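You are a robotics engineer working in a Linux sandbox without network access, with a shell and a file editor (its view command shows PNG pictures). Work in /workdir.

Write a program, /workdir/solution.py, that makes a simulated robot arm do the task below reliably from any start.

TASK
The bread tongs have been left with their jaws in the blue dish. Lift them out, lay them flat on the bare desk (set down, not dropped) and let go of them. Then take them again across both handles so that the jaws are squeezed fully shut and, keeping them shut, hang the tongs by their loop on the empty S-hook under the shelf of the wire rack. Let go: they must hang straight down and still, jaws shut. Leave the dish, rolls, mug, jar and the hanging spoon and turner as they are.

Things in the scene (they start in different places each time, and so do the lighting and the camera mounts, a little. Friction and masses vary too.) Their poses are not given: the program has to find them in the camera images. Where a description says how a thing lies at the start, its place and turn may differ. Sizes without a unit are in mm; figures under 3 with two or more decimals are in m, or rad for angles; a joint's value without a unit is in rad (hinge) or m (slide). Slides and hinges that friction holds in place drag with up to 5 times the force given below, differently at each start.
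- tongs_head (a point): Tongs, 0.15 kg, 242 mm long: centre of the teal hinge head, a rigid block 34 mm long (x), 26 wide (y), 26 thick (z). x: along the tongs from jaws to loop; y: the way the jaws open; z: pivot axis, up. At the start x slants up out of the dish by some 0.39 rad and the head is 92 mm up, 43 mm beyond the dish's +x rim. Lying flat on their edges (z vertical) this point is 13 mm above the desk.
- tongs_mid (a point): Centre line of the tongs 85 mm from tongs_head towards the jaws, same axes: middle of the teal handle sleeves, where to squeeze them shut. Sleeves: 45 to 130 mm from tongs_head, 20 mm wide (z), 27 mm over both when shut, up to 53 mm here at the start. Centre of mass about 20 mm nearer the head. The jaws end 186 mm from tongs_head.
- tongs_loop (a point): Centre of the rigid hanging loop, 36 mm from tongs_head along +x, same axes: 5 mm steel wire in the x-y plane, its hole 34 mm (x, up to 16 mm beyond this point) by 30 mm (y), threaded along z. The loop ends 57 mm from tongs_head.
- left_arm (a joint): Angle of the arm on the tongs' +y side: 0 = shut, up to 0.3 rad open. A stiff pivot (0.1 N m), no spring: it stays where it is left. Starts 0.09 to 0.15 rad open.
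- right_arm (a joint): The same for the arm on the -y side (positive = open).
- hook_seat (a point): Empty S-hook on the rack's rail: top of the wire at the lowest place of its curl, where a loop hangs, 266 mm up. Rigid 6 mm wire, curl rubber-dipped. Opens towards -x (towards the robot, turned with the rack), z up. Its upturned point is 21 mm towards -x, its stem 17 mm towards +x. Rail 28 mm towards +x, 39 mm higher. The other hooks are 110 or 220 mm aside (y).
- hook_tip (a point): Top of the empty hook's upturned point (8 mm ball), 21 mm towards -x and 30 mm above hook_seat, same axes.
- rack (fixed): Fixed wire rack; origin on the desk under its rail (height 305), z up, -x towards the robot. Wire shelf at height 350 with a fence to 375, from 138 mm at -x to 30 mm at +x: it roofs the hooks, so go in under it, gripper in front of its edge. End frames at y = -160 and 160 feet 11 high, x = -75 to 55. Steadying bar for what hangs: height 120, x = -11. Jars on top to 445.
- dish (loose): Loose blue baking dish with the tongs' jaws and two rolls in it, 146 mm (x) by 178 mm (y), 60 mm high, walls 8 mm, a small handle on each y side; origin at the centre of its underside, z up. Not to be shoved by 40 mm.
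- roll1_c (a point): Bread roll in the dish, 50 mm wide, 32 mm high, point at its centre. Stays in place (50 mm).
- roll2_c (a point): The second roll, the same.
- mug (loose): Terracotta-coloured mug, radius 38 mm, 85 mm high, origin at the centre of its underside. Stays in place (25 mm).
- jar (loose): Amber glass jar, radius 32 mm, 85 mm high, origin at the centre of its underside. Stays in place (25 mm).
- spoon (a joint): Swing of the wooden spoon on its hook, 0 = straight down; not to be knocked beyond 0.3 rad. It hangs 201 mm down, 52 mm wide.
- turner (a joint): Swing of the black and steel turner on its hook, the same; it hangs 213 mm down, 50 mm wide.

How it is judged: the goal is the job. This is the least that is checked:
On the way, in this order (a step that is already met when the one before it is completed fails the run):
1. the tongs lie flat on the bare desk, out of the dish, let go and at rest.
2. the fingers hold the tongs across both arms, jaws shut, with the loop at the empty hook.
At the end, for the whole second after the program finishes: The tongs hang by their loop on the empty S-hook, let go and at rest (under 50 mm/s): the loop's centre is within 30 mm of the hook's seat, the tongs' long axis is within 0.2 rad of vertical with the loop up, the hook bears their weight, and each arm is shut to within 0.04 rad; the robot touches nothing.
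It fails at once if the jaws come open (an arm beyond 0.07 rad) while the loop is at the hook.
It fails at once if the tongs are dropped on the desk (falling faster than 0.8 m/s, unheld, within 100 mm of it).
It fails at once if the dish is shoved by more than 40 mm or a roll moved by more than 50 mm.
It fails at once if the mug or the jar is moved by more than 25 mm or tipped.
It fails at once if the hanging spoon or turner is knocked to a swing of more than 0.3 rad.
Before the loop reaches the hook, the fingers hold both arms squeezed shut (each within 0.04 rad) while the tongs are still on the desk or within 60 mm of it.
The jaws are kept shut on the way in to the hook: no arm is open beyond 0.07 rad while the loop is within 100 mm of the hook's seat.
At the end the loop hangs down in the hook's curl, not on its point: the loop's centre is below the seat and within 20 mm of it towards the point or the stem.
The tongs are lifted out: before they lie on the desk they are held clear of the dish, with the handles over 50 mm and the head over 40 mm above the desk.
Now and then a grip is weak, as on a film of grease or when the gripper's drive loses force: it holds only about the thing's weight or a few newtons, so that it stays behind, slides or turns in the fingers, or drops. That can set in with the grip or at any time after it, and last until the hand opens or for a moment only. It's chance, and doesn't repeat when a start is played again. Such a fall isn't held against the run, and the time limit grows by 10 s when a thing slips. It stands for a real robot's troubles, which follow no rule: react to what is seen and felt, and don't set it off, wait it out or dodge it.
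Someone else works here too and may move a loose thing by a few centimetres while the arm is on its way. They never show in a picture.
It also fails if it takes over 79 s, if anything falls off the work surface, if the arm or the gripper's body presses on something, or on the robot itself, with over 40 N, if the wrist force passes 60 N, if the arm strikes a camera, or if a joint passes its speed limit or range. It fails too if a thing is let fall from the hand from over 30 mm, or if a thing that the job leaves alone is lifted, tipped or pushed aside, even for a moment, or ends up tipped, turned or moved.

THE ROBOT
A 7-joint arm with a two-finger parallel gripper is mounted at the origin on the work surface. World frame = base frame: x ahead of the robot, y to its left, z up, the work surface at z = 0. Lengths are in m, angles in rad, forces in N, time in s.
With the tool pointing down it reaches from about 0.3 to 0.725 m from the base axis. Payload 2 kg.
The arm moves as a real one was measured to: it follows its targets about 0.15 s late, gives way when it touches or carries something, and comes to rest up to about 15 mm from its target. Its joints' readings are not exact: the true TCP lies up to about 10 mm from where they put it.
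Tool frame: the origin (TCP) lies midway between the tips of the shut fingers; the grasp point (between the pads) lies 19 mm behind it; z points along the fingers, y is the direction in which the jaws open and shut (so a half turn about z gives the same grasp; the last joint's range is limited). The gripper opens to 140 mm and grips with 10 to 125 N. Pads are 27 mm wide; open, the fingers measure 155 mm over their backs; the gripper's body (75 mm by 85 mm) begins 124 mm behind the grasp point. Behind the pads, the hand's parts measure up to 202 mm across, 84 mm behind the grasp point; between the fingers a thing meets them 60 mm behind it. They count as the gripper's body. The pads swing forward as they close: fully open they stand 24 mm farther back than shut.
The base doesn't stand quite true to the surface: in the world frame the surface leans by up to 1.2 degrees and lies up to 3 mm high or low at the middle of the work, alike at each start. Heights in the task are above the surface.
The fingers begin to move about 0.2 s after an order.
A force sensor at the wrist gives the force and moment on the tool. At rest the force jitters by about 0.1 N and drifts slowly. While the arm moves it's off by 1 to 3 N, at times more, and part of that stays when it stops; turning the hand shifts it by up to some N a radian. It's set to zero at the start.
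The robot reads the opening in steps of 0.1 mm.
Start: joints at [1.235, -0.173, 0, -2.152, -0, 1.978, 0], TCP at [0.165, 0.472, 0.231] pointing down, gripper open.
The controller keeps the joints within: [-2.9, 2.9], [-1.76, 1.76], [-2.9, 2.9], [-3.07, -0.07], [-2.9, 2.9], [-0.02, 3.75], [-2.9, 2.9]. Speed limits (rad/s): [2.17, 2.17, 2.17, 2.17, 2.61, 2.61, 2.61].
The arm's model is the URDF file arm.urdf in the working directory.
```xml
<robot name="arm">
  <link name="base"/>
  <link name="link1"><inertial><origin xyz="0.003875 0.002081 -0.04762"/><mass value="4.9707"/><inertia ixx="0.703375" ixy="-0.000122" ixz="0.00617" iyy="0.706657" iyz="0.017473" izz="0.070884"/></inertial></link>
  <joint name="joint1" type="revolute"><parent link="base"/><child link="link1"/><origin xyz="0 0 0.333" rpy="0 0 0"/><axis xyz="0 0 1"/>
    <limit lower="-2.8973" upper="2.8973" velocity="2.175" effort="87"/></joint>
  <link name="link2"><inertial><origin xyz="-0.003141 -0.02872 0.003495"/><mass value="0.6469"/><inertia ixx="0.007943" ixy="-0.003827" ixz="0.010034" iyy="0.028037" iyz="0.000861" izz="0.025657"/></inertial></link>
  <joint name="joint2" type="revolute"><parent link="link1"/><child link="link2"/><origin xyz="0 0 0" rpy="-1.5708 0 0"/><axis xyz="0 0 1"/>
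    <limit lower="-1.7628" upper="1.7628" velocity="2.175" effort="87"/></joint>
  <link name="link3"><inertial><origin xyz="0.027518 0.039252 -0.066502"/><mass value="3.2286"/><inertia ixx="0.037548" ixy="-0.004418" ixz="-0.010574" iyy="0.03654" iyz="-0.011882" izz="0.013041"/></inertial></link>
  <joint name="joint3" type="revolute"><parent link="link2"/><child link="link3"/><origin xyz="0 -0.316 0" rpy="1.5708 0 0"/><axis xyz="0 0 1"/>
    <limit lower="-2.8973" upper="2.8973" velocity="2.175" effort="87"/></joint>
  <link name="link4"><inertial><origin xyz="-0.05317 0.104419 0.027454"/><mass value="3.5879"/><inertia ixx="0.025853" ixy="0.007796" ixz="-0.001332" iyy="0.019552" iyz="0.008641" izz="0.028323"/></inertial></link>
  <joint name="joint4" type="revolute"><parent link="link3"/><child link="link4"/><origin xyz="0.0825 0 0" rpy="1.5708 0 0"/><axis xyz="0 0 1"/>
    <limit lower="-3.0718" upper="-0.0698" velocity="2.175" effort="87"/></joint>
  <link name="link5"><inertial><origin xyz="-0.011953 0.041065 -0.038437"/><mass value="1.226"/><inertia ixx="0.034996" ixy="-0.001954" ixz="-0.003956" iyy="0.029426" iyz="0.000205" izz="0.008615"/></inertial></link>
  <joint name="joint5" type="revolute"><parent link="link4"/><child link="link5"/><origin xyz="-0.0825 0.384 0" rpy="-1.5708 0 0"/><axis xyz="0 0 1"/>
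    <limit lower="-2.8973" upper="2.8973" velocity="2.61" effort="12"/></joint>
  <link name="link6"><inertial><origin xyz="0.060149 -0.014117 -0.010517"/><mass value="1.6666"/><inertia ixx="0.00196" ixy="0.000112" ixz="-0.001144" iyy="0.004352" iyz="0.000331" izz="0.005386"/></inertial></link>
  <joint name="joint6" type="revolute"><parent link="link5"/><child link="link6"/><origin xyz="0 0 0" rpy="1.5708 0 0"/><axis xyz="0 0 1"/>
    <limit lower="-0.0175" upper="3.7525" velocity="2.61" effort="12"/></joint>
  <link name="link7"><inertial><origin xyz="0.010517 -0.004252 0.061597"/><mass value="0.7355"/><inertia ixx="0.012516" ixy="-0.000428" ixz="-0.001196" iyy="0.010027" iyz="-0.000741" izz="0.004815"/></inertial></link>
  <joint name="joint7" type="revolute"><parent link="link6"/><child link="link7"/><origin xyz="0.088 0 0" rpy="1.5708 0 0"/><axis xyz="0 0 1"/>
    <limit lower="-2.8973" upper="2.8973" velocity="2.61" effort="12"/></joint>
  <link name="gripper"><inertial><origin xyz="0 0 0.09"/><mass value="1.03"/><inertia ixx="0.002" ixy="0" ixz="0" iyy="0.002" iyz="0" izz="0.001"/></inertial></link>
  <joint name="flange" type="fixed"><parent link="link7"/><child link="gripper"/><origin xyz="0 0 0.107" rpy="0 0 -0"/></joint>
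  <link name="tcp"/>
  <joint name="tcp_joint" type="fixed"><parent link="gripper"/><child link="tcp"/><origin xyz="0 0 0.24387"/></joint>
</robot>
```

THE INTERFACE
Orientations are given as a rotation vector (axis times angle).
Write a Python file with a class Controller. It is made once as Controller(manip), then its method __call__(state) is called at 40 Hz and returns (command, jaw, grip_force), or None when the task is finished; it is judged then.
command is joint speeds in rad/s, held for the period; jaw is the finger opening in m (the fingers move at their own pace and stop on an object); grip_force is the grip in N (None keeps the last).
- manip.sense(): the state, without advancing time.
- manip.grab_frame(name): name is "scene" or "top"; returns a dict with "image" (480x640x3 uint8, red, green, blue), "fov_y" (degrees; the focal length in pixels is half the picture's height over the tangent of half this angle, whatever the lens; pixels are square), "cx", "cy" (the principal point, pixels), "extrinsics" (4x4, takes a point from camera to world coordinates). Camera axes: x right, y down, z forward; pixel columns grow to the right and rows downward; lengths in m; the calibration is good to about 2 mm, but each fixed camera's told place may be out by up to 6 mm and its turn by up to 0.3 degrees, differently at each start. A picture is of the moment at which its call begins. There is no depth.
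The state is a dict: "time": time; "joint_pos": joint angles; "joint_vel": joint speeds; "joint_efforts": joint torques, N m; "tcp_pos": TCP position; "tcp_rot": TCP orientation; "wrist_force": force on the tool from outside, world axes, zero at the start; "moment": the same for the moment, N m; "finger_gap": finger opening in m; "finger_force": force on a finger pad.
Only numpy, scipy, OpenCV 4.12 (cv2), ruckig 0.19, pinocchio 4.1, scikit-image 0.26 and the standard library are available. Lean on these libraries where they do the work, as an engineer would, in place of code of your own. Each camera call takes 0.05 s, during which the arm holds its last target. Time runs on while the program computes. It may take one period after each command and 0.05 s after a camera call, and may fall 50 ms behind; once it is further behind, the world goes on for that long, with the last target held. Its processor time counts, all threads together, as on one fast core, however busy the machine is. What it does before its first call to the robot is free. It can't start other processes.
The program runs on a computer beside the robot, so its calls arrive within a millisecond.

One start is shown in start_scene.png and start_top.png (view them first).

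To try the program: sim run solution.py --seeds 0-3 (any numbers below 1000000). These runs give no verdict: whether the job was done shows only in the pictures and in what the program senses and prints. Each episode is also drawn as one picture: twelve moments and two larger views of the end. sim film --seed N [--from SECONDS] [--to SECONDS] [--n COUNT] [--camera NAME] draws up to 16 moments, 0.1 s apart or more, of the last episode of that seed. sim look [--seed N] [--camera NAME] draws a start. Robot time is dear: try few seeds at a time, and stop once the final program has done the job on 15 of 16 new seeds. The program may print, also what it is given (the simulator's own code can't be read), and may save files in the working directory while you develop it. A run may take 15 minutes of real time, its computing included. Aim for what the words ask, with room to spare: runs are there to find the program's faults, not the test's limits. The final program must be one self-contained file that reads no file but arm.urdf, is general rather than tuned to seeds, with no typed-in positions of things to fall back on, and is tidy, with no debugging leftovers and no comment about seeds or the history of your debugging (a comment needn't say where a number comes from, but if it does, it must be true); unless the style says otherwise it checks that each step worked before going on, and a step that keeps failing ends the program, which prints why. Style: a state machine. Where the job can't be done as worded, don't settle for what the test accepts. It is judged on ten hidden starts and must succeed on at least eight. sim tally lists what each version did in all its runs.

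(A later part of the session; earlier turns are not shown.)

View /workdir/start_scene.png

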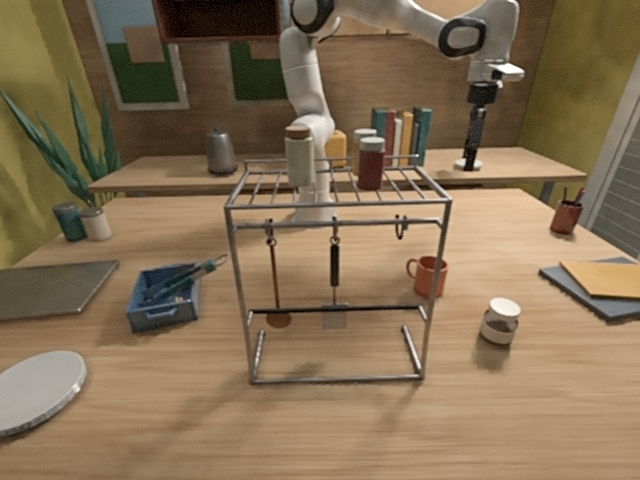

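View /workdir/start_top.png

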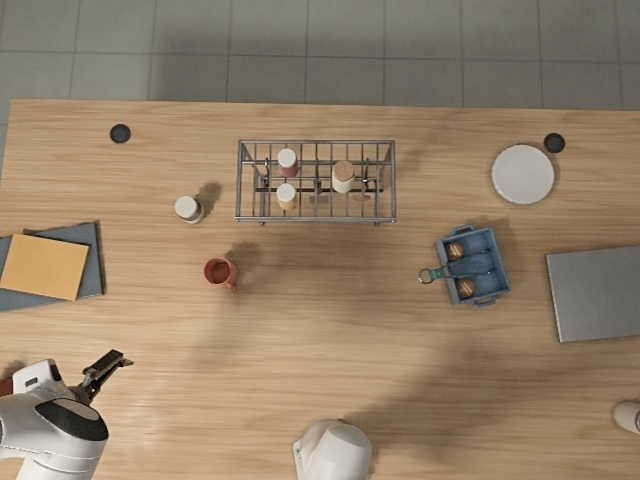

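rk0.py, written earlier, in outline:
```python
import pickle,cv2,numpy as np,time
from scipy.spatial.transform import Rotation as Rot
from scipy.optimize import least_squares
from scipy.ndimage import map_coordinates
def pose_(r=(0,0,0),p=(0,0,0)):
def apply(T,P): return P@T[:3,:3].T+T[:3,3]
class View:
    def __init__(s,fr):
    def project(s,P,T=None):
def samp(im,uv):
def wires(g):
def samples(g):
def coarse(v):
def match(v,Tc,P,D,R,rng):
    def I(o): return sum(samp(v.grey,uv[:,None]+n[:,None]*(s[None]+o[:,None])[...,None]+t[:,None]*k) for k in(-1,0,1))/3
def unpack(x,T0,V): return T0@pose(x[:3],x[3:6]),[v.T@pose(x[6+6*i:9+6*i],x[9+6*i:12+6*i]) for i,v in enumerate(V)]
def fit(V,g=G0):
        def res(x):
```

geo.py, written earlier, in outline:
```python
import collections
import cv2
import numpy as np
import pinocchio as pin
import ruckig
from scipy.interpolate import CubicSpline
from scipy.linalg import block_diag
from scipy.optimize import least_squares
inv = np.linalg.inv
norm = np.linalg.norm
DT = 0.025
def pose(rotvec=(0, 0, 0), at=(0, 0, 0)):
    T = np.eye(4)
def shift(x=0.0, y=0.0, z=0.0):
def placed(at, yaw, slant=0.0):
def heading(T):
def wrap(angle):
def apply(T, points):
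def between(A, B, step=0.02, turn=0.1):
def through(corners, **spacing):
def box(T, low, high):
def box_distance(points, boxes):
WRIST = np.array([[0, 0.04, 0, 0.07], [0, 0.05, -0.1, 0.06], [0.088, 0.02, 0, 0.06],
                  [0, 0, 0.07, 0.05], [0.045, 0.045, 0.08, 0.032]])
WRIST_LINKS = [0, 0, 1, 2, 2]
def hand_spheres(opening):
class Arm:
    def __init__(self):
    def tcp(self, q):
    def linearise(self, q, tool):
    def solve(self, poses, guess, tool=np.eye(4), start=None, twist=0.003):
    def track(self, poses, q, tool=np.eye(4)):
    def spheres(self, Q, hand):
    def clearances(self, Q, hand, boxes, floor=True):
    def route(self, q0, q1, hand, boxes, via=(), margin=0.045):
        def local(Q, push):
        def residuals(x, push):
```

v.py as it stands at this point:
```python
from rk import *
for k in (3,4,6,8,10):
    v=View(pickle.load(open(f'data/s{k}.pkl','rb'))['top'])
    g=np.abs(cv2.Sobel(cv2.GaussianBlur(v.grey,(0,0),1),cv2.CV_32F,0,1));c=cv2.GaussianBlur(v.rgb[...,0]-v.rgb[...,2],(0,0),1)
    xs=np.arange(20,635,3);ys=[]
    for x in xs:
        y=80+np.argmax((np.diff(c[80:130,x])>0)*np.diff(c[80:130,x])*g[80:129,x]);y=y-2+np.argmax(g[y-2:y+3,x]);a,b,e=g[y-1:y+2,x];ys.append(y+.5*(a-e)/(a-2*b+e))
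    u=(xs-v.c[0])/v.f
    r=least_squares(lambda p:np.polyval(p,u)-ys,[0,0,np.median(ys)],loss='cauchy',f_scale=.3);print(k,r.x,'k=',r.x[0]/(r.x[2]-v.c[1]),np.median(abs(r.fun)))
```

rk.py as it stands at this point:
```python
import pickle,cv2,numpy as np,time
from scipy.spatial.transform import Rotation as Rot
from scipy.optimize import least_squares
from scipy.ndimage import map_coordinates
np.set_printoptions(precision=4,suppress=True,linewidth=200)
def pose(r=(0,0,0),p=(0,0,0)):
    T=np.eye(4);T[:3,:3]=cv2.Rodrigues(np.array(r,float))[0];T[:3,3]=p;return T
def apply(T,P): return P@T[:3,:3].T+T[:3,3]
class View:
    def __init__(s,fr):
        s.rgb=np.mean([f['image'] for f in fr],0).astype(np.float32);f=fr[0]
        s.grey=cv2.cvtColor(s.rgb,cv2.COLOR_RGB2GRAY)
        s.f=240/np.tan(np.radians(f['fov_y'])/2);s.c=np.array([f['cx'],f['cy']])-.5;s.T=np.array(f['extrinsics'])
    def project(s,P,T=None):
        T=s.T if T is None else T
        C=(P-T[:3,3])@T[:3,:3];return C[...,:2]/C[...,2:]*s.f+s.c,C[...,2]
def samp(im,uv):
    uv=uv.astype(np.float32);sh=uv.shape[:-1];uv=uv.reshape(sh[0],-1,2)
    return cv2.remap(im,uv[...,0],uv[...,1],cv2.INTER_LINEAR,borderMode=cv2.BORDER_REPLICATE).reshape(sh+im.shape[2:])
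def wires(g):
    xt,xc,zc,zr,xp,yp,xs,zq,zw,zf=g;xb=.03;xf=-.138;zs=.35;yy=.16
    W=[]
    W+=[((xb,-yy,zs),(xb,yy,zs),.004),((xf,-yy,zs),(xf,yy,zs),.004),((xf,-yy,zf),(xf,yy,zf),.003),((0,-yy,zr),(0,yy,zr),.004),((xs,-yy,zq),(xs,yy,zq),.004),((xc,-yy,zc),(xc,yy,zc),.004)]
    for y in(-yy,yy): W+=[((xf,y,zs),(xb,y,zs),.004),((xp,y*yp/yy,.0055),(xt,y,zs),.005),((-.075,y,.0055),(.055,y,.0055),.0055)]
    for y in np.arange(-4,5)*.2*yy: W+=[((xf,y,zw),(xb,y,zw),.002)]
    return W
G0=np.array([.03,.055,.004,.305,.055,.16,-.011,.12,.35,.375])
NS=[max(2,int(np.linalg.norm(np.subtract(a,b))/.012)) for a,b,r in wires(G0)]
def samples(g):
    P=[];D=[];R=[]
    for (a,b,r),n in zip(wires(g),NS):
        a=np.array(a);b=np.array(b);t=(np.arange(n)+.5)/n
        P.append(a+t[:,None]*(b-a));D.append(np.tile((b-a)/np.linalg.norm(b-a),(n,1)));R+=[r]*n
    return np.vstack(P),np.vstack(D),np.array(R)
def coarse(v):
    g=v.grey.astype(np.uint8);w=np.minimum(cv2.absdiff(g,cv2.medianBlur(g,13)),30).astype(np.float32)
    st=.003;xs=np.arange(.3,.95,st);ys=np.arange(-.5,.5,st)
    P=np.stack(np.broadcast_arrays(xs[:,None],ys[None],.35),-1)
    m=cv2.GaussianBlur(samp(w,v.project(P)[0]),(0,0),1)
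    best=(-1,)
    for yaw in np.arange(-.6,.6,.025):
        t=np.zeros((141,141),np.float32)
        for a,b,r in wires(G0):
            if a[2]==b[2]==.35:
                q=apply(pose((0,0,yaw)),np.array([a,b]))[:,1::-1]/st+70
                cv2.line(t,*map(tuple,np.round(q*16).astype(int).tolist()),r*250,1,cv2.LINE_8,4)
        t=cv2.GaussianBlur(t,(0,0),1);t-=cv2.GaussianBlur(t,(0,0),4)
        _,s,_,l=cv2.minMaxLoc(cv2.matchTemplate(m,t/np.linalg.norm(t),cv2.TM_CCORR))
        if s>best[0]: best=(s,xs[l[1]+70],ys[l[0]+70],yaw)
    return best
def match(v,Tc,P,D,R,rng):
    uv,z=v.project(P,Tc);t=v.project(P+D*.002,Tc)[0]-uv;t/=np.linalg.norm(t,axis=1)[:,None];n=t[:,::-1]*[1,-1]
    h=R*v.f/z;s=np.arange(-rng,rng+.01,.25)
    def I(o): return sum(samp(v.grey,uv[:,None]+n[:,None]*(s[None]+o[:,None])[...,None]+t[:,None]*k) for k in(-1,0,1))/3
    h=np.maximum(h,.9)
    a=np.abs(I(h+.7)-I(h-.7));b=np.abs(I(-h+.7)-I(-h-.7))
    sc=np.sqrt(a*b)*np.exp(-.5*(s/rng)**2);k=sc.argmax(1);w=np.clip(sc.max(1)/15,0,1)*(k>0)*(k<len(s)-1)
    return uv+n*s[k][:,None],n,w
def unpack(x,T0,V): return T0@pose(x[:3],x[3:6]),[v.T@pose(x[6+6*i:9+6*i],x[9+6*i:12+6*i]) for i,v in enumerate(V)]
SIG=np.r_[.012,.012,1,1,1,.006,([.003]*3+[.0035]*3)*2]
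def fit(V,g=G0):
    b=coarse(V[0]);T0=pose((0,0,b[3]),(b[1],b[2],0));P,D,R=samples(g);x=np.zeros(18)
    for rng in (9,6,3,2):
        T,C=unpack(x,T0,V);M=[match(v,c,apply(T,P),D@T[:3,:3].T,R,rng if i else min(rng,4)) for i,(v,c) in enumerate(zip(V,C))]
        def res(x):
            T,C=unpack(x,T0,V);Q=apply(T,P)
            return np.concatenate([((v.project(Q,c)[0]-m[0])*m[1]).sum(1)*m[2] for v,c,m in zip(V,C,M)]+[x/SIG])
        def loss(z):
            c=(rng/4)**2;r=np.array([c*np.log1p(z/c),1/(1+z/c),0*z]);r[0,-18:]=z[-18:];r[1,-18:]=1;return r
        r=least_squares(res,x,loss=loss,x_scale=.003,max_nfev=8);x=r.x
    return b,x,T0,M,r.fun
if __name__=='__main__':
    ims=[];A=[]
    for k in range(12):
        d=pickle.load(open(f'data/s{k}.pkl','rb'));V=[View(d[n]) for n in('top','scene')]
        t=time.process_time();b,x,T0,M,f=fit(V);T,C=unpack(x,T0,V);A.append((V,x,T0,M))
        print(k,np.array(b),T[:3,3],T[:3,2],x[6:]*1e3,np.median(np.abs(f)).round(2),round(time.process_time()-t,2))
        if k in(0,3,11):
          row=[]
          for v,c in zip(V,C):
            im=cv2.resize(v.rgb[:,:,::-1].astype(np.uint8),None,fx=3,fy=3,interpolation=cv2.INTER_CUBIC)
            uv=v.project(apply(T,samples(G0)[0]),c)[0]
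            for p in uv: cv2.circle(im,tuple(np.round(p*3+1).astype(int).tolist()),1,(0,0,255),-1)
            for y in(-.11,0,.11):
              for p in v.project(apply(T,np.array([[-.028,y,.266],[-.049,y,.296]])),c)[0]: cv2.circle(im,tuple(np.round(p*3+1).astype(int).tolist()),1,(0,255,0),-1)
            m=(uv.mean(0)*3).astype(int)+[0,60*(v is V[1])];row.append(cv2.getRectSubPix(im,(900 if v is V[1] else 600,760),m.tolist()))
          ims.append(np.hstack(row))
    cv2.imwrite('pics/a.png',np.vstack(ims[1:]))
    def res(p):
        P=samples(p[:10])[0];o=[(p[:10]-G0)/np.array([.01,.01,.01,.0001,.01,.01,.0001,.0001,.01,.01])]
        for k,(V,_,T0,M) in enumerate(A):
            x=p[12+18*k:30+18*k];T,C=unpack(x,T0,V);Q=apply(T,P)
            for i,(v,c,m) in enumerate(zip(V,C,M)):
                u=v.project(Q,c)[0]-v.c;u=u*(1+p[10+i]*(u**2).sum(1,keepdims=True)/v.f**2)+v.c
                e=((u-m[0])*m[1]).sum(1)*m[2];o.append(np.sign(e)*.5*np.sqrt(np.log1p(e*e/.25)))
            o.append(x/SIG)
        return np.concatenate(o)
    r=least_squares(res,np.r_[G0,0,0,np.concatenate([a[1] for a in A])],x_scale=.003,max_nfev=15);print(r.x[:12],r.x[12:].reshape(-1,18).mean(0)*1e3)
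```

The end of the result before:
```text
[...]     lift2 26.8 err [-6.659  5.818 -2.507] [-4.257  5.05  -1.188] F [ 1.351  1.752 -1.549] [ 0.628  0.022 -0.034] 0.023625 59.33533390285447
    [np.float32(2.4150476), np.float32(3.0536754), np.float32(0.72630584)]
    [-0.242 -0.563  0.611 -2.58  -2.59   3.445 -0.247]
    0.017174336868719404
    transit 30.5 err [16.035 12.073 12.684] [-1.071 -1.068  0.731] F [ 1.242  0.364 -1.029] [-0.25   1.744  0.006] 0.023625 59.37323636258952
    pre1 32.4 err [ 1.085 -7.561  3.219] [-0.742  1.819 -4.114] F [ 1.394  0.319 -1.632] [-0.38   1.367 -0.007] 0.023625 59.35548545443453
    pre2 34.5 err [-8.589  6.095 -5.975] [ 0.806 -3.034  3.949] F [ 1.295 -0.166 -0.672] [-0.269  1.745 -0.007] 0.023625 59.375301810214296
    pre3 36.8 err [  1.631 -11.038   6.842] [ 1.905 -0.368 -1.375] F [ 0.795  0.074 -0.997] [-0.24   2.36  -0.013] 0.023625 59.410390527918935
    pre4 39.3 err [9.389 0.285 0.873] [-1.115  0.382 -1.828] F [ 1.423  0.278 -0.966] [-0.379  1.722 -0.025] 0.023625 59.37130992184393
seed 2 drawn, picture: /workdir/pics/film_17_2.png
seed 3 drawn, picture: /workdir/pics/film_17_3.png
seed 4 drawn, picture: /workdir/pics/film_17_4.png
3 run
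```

```bash
cd /workdir; ls log; cat > v.py <<'E'
from rk0 import *
from geo import *
import sys
def tile(k,names,out):
    log,sh,me=pickle.load(open(f'log/e{k}.pkl','rb'));rows=[[],[]]
    for n in names:
        fr,T,st=sh[n];p=T[:3,3] if n!='laid' else np.array([.35,-.08,0])
        if n.startswith('pre') and n!='prelay': p=p+T[:3,0]*-.05
        for i,c in enumerate(('top','scene')):
            v=View(fr[c]);v.T=me['C'][i];uv=v.project(p)[0]
            im=cv2.resize(cv2.getRectSubPix(v.rgb[:,:,::-1].copy(),(130,130),uv.tolist()),None,fx=3,fy=3,interpolation=cv2.INTER_CUBIC).clip(0,255).astype(np.uint8)
            cv2.putText(im,n,(5,20),0,.7,(0,255,255),2);rows[i].append(im)
    return np.vstack([np.hstack(r) for r in rows])
cv2.imwrite('pics/a.png',np.vstack([tile(0,['hover1','grip1','lift1','prelay','laid'],0),tile(1,['hover2','grip2','lift2','prelay','laid'],0)]))
cv2.imwrite('pics/b.png',np.vstack([tile(k,['pre0','pre1','pre2','pre3','pre4'],0) for k in(0,1)]))
E
python v.py
```

View /workdir/pics/a.png

View /workdir/pics/b.png

```text
e0.pkl
e1.pkl
e2.pkl
```

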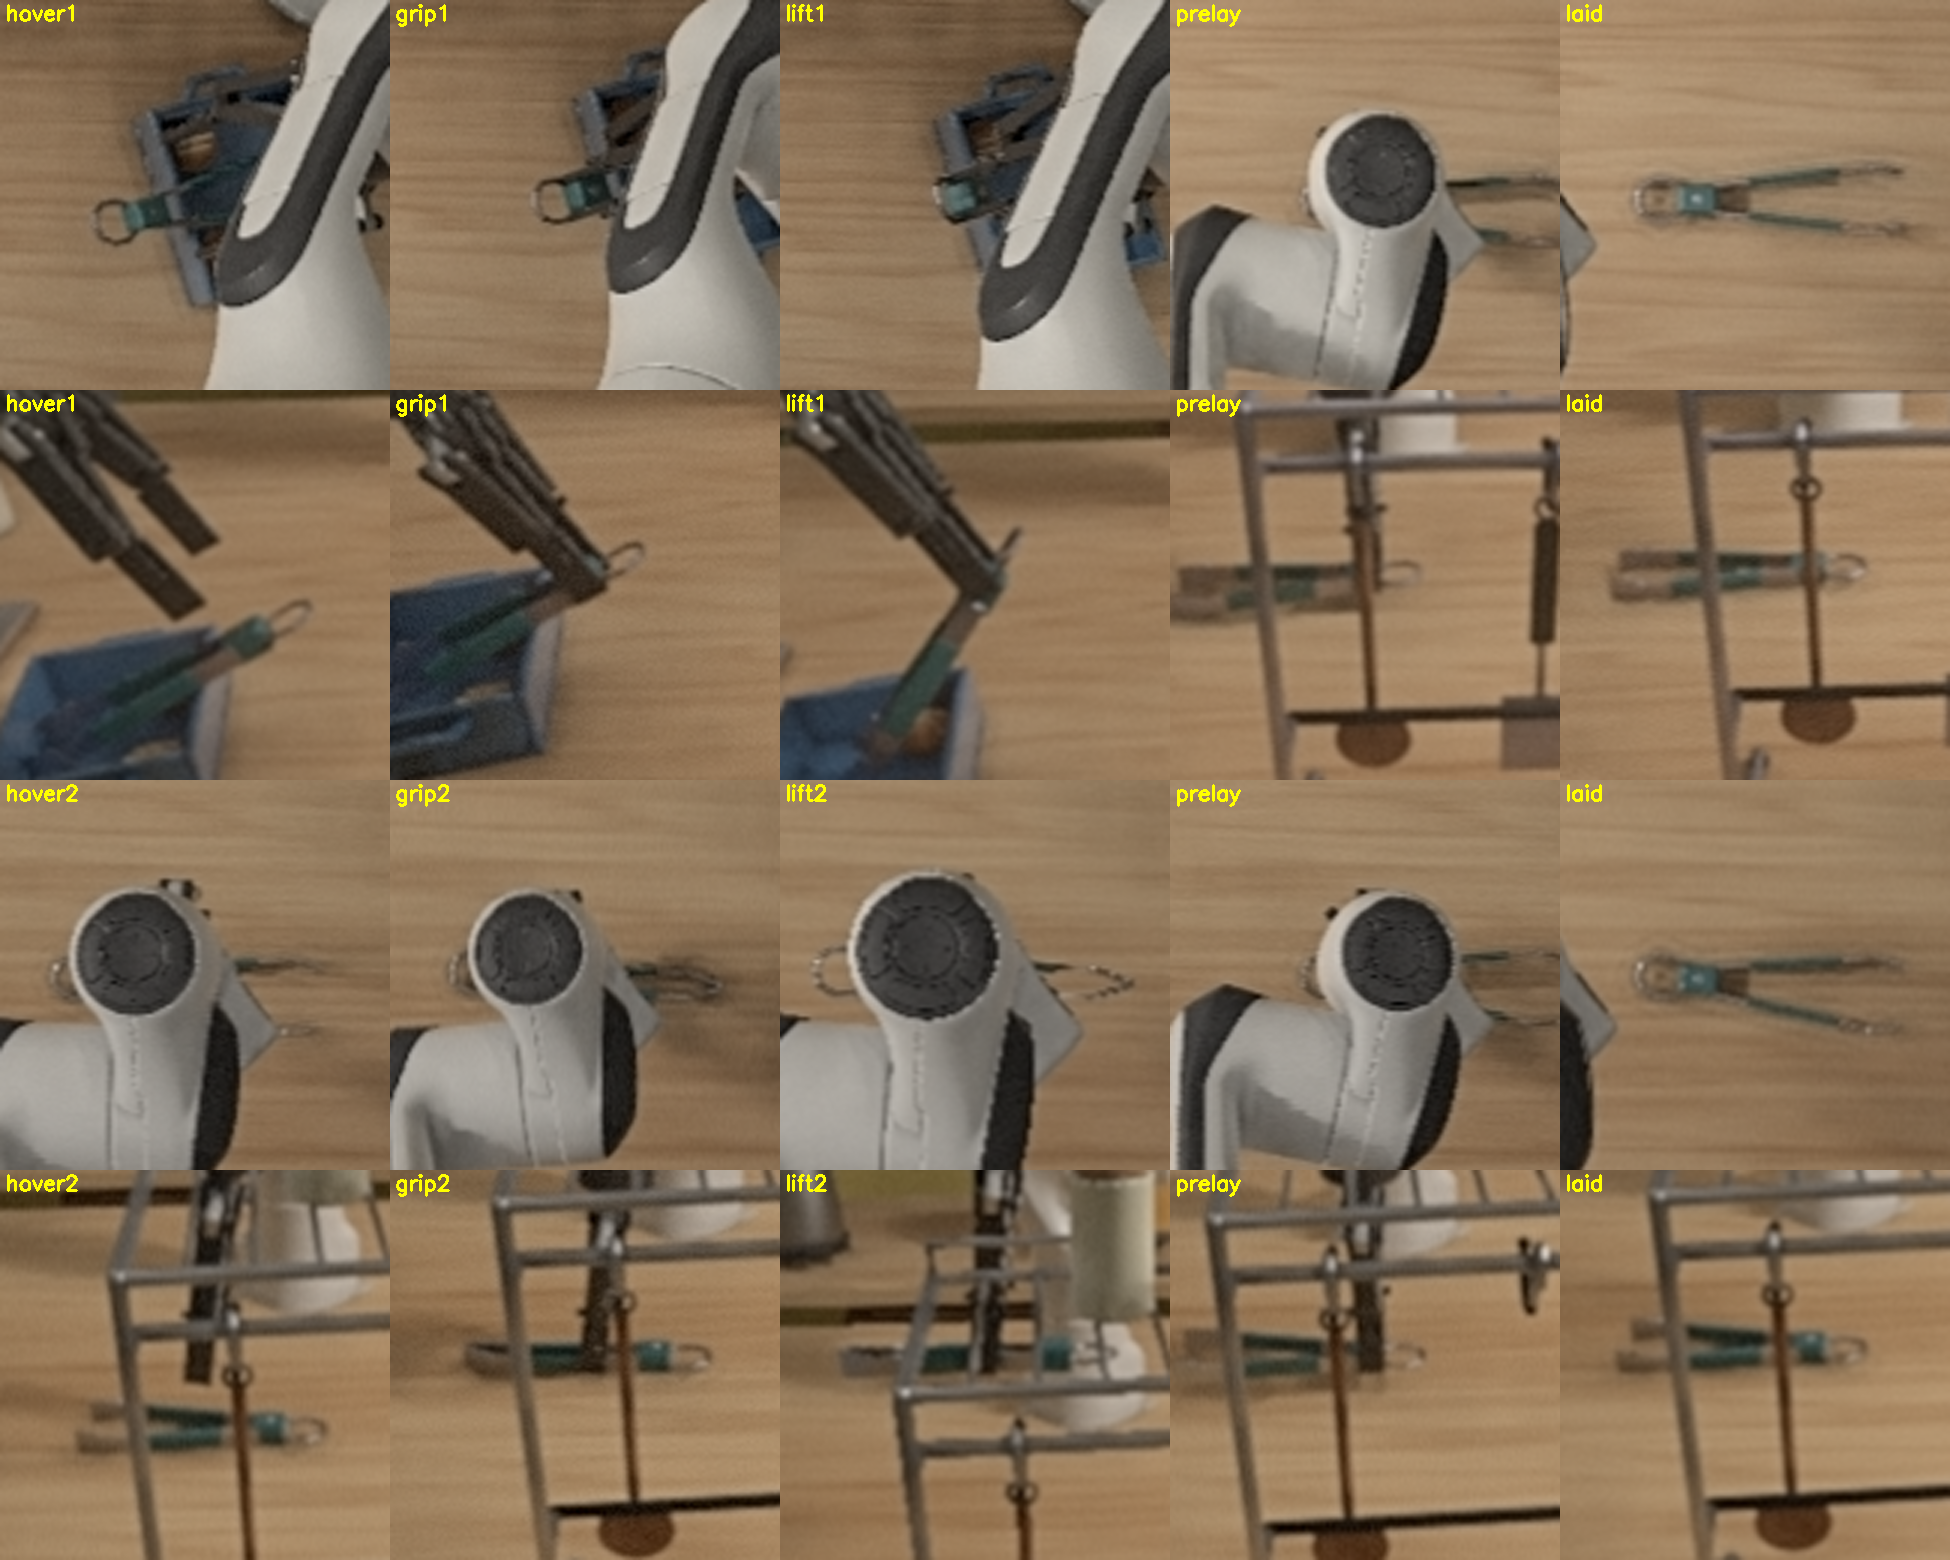

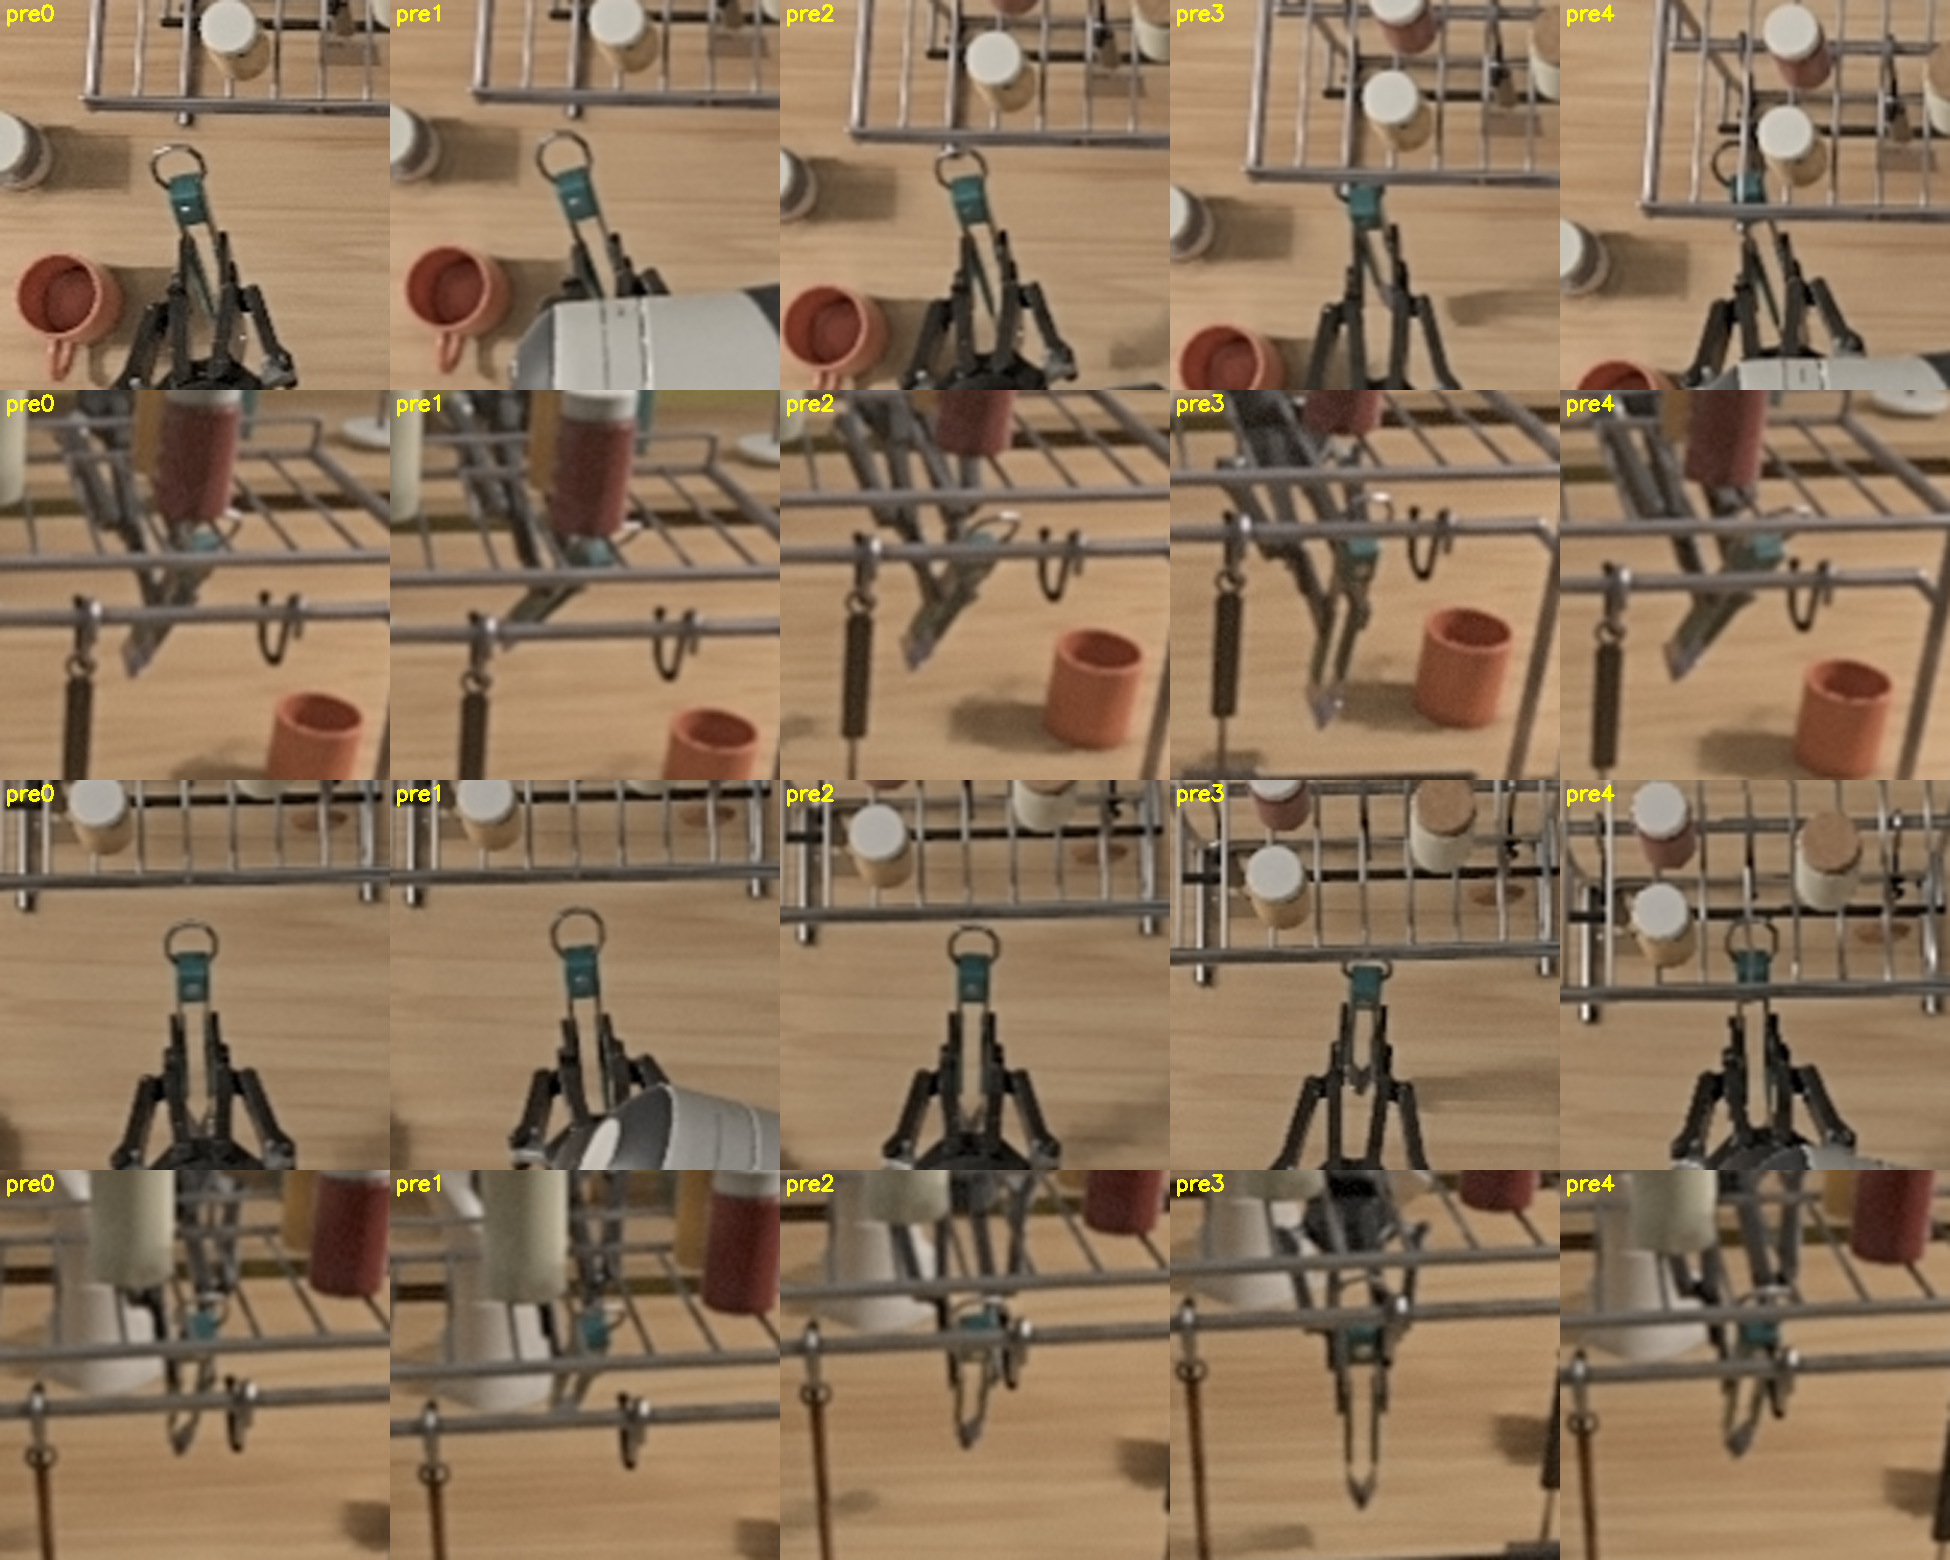

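```bash
cd /workdir; cat > v.py <<'E'
from rk0 import *
from geo import *
ims=[]
for k,n,h in((0,'laid',.016),(1,'laid',.016),(1,'lift2',.215)):
    log,sh,me=pickle.load(open(f'log/e{k}.pkl','rb'));v=View(sh[n][0]['top']);v.T=me['C'][0]
    xs=np.arange(.40,.30,-.00025);ys=np.arange(.05,-.23,-.00025)
    uv=v.project(np.stack(np.broadcast_arrays(xs[:,None],ys[None],h),-1))[0].astype(np.float32)
    im=cv2.remap(v.rgb,uv[...,0],uv[...,1],cv2.INTER_LANCZOS4)[:,:,::-1].clip(0,255).astype(np.uint8).copy();im[::40,::40]=255;im[1::40,::40]=255;im[::40,1::40]=255;ims.append(im)
cv2.imwrite('pics/a.png',np.vstack(ims))
for k in range(3):
    log=pickle.load(open(f'log/e{k}.pkl','rb'))[0]
    g=lambda n:np.array([l[n] for l in log]);q,qt,t=g('joint_pos'),g('qt'),g('time');v=np.gradient(q,t,axis=0);a=np.gradient(v,t,axis=0)
    ok=np.array([l['tag'] not in('lay','touch2') for l in log])
    for j in range(7):
        m=ok&(abs(v[:,j])>.01);X=np.c_[v[:,j],np.sign(v[:,j]),np.ones(len(t)),a[:,j]][m];y=(qt-q)[m,j];c=np.linalg.lstsq(X,y)[0];print(k,j,c,np.std(y-X@c).round(4),np.std(np.diff(q[-8:,j])))
W,H=1800,200;im=np.full((H*7,W,3),255,np.uint8);qd=g('qd')
qdd=np.array([np.interp(t-.15,t,c) for c in qd.T]).T
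for j in range(7):
    for y,c,s in(((qdd-q)[:,j],(0,0,255),4000),((qt-qd)[:,j],(255,0,0),4000),(v[:,j],(0,160,0),100),(0*t,(0,0,0),0)):
        cv2.polylines(im,[np.c_[t/t[-1]*W,H*j+H/2-np.clip(y*s,-100,100)].astype(np.int32)],False,c)
cv2.imwrite('pics/b.png',im)
E
python v.py
```

View /workdir/pics/a.png

View /workdir/pics/b.png

```text
0 0 [ 0.1673  0.0143 -0.0025  0.0167] 0.0136 0.00034755494513625455
0 1 [ 0.2018  0.0131 -0.0034  0.0276] 0.0215 1.1682854847954003e-05
0 2 [0.1084 0.0168 0.0016 0.0133] 0.0134 0.00035277989995136365
0 3 [0.2147 0.012  0.0036 0.0202] 0.0235 1.1891398150853197e-05
0 4 [0.1937 0.0154 0.0017 0.0159] 0.0086 1.345449794367944e-05
0 5 [ 0.1725  0.0336 -0.0039  0.0155] 0.0235 1.4071814516875911e-05
0 6 [ 0.2146  0.0201 -0.0004  0.0138] 0.0211 9.25290545015571e-06
1 0 [ 0.1749  0.01   -0.0016  0.0168] 0.0128 9.049066415646948e-06
1 1 [ 0.1973  0.0117 -0.0044  0.0275] 0.0196 1.849461773836016e-05
1 2 [ 0.101   0.014  -0.0005  0.0133] 0.0125 8.068246961130976e-05
1 3 [0.2041 0.0123 0.0033 0.0196] 0.0214 1.7725825443779667e-05
1 4 [0.1925 0.0168 0.0019 0.0162] 0.0082 5.979386906936388e-05
1 5 [ 0.171   0.0327 -0.0034  0.0156] 0.0211 1.245671492552736e-05
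1 6 [0.2081 0.0227 0.0012 0.0139] 0.0216 0.0002329622936330451
2 0 [0.1787 0.0092 0.0005 0.0167] 0.0132 8.179031618055593e-06
2 1 [ 0.1931  0.0135 -0.0039  0.0271] 0.0208 8.814564196908728e-06
2 2 [ 0.1097  0.0143 -0.0032  0.0128] 0.0117 1.771164465419553e-05
2 3 [0.2015 0.0123 0.0023 0.0206] 0.0212 1.4223154971459011e-05
2 4 [0.196  0.0148 0.0036 0.0153] 0.0086 1.247018476268594e-05
2 5 [0.1674 0.032  0.0018 0.0154] 0.0224 1.0845443202888911e-05
2 6 [0.1879 0.0242 0.0051 0.0135] 0.0187 8.5350966341192e-06
```

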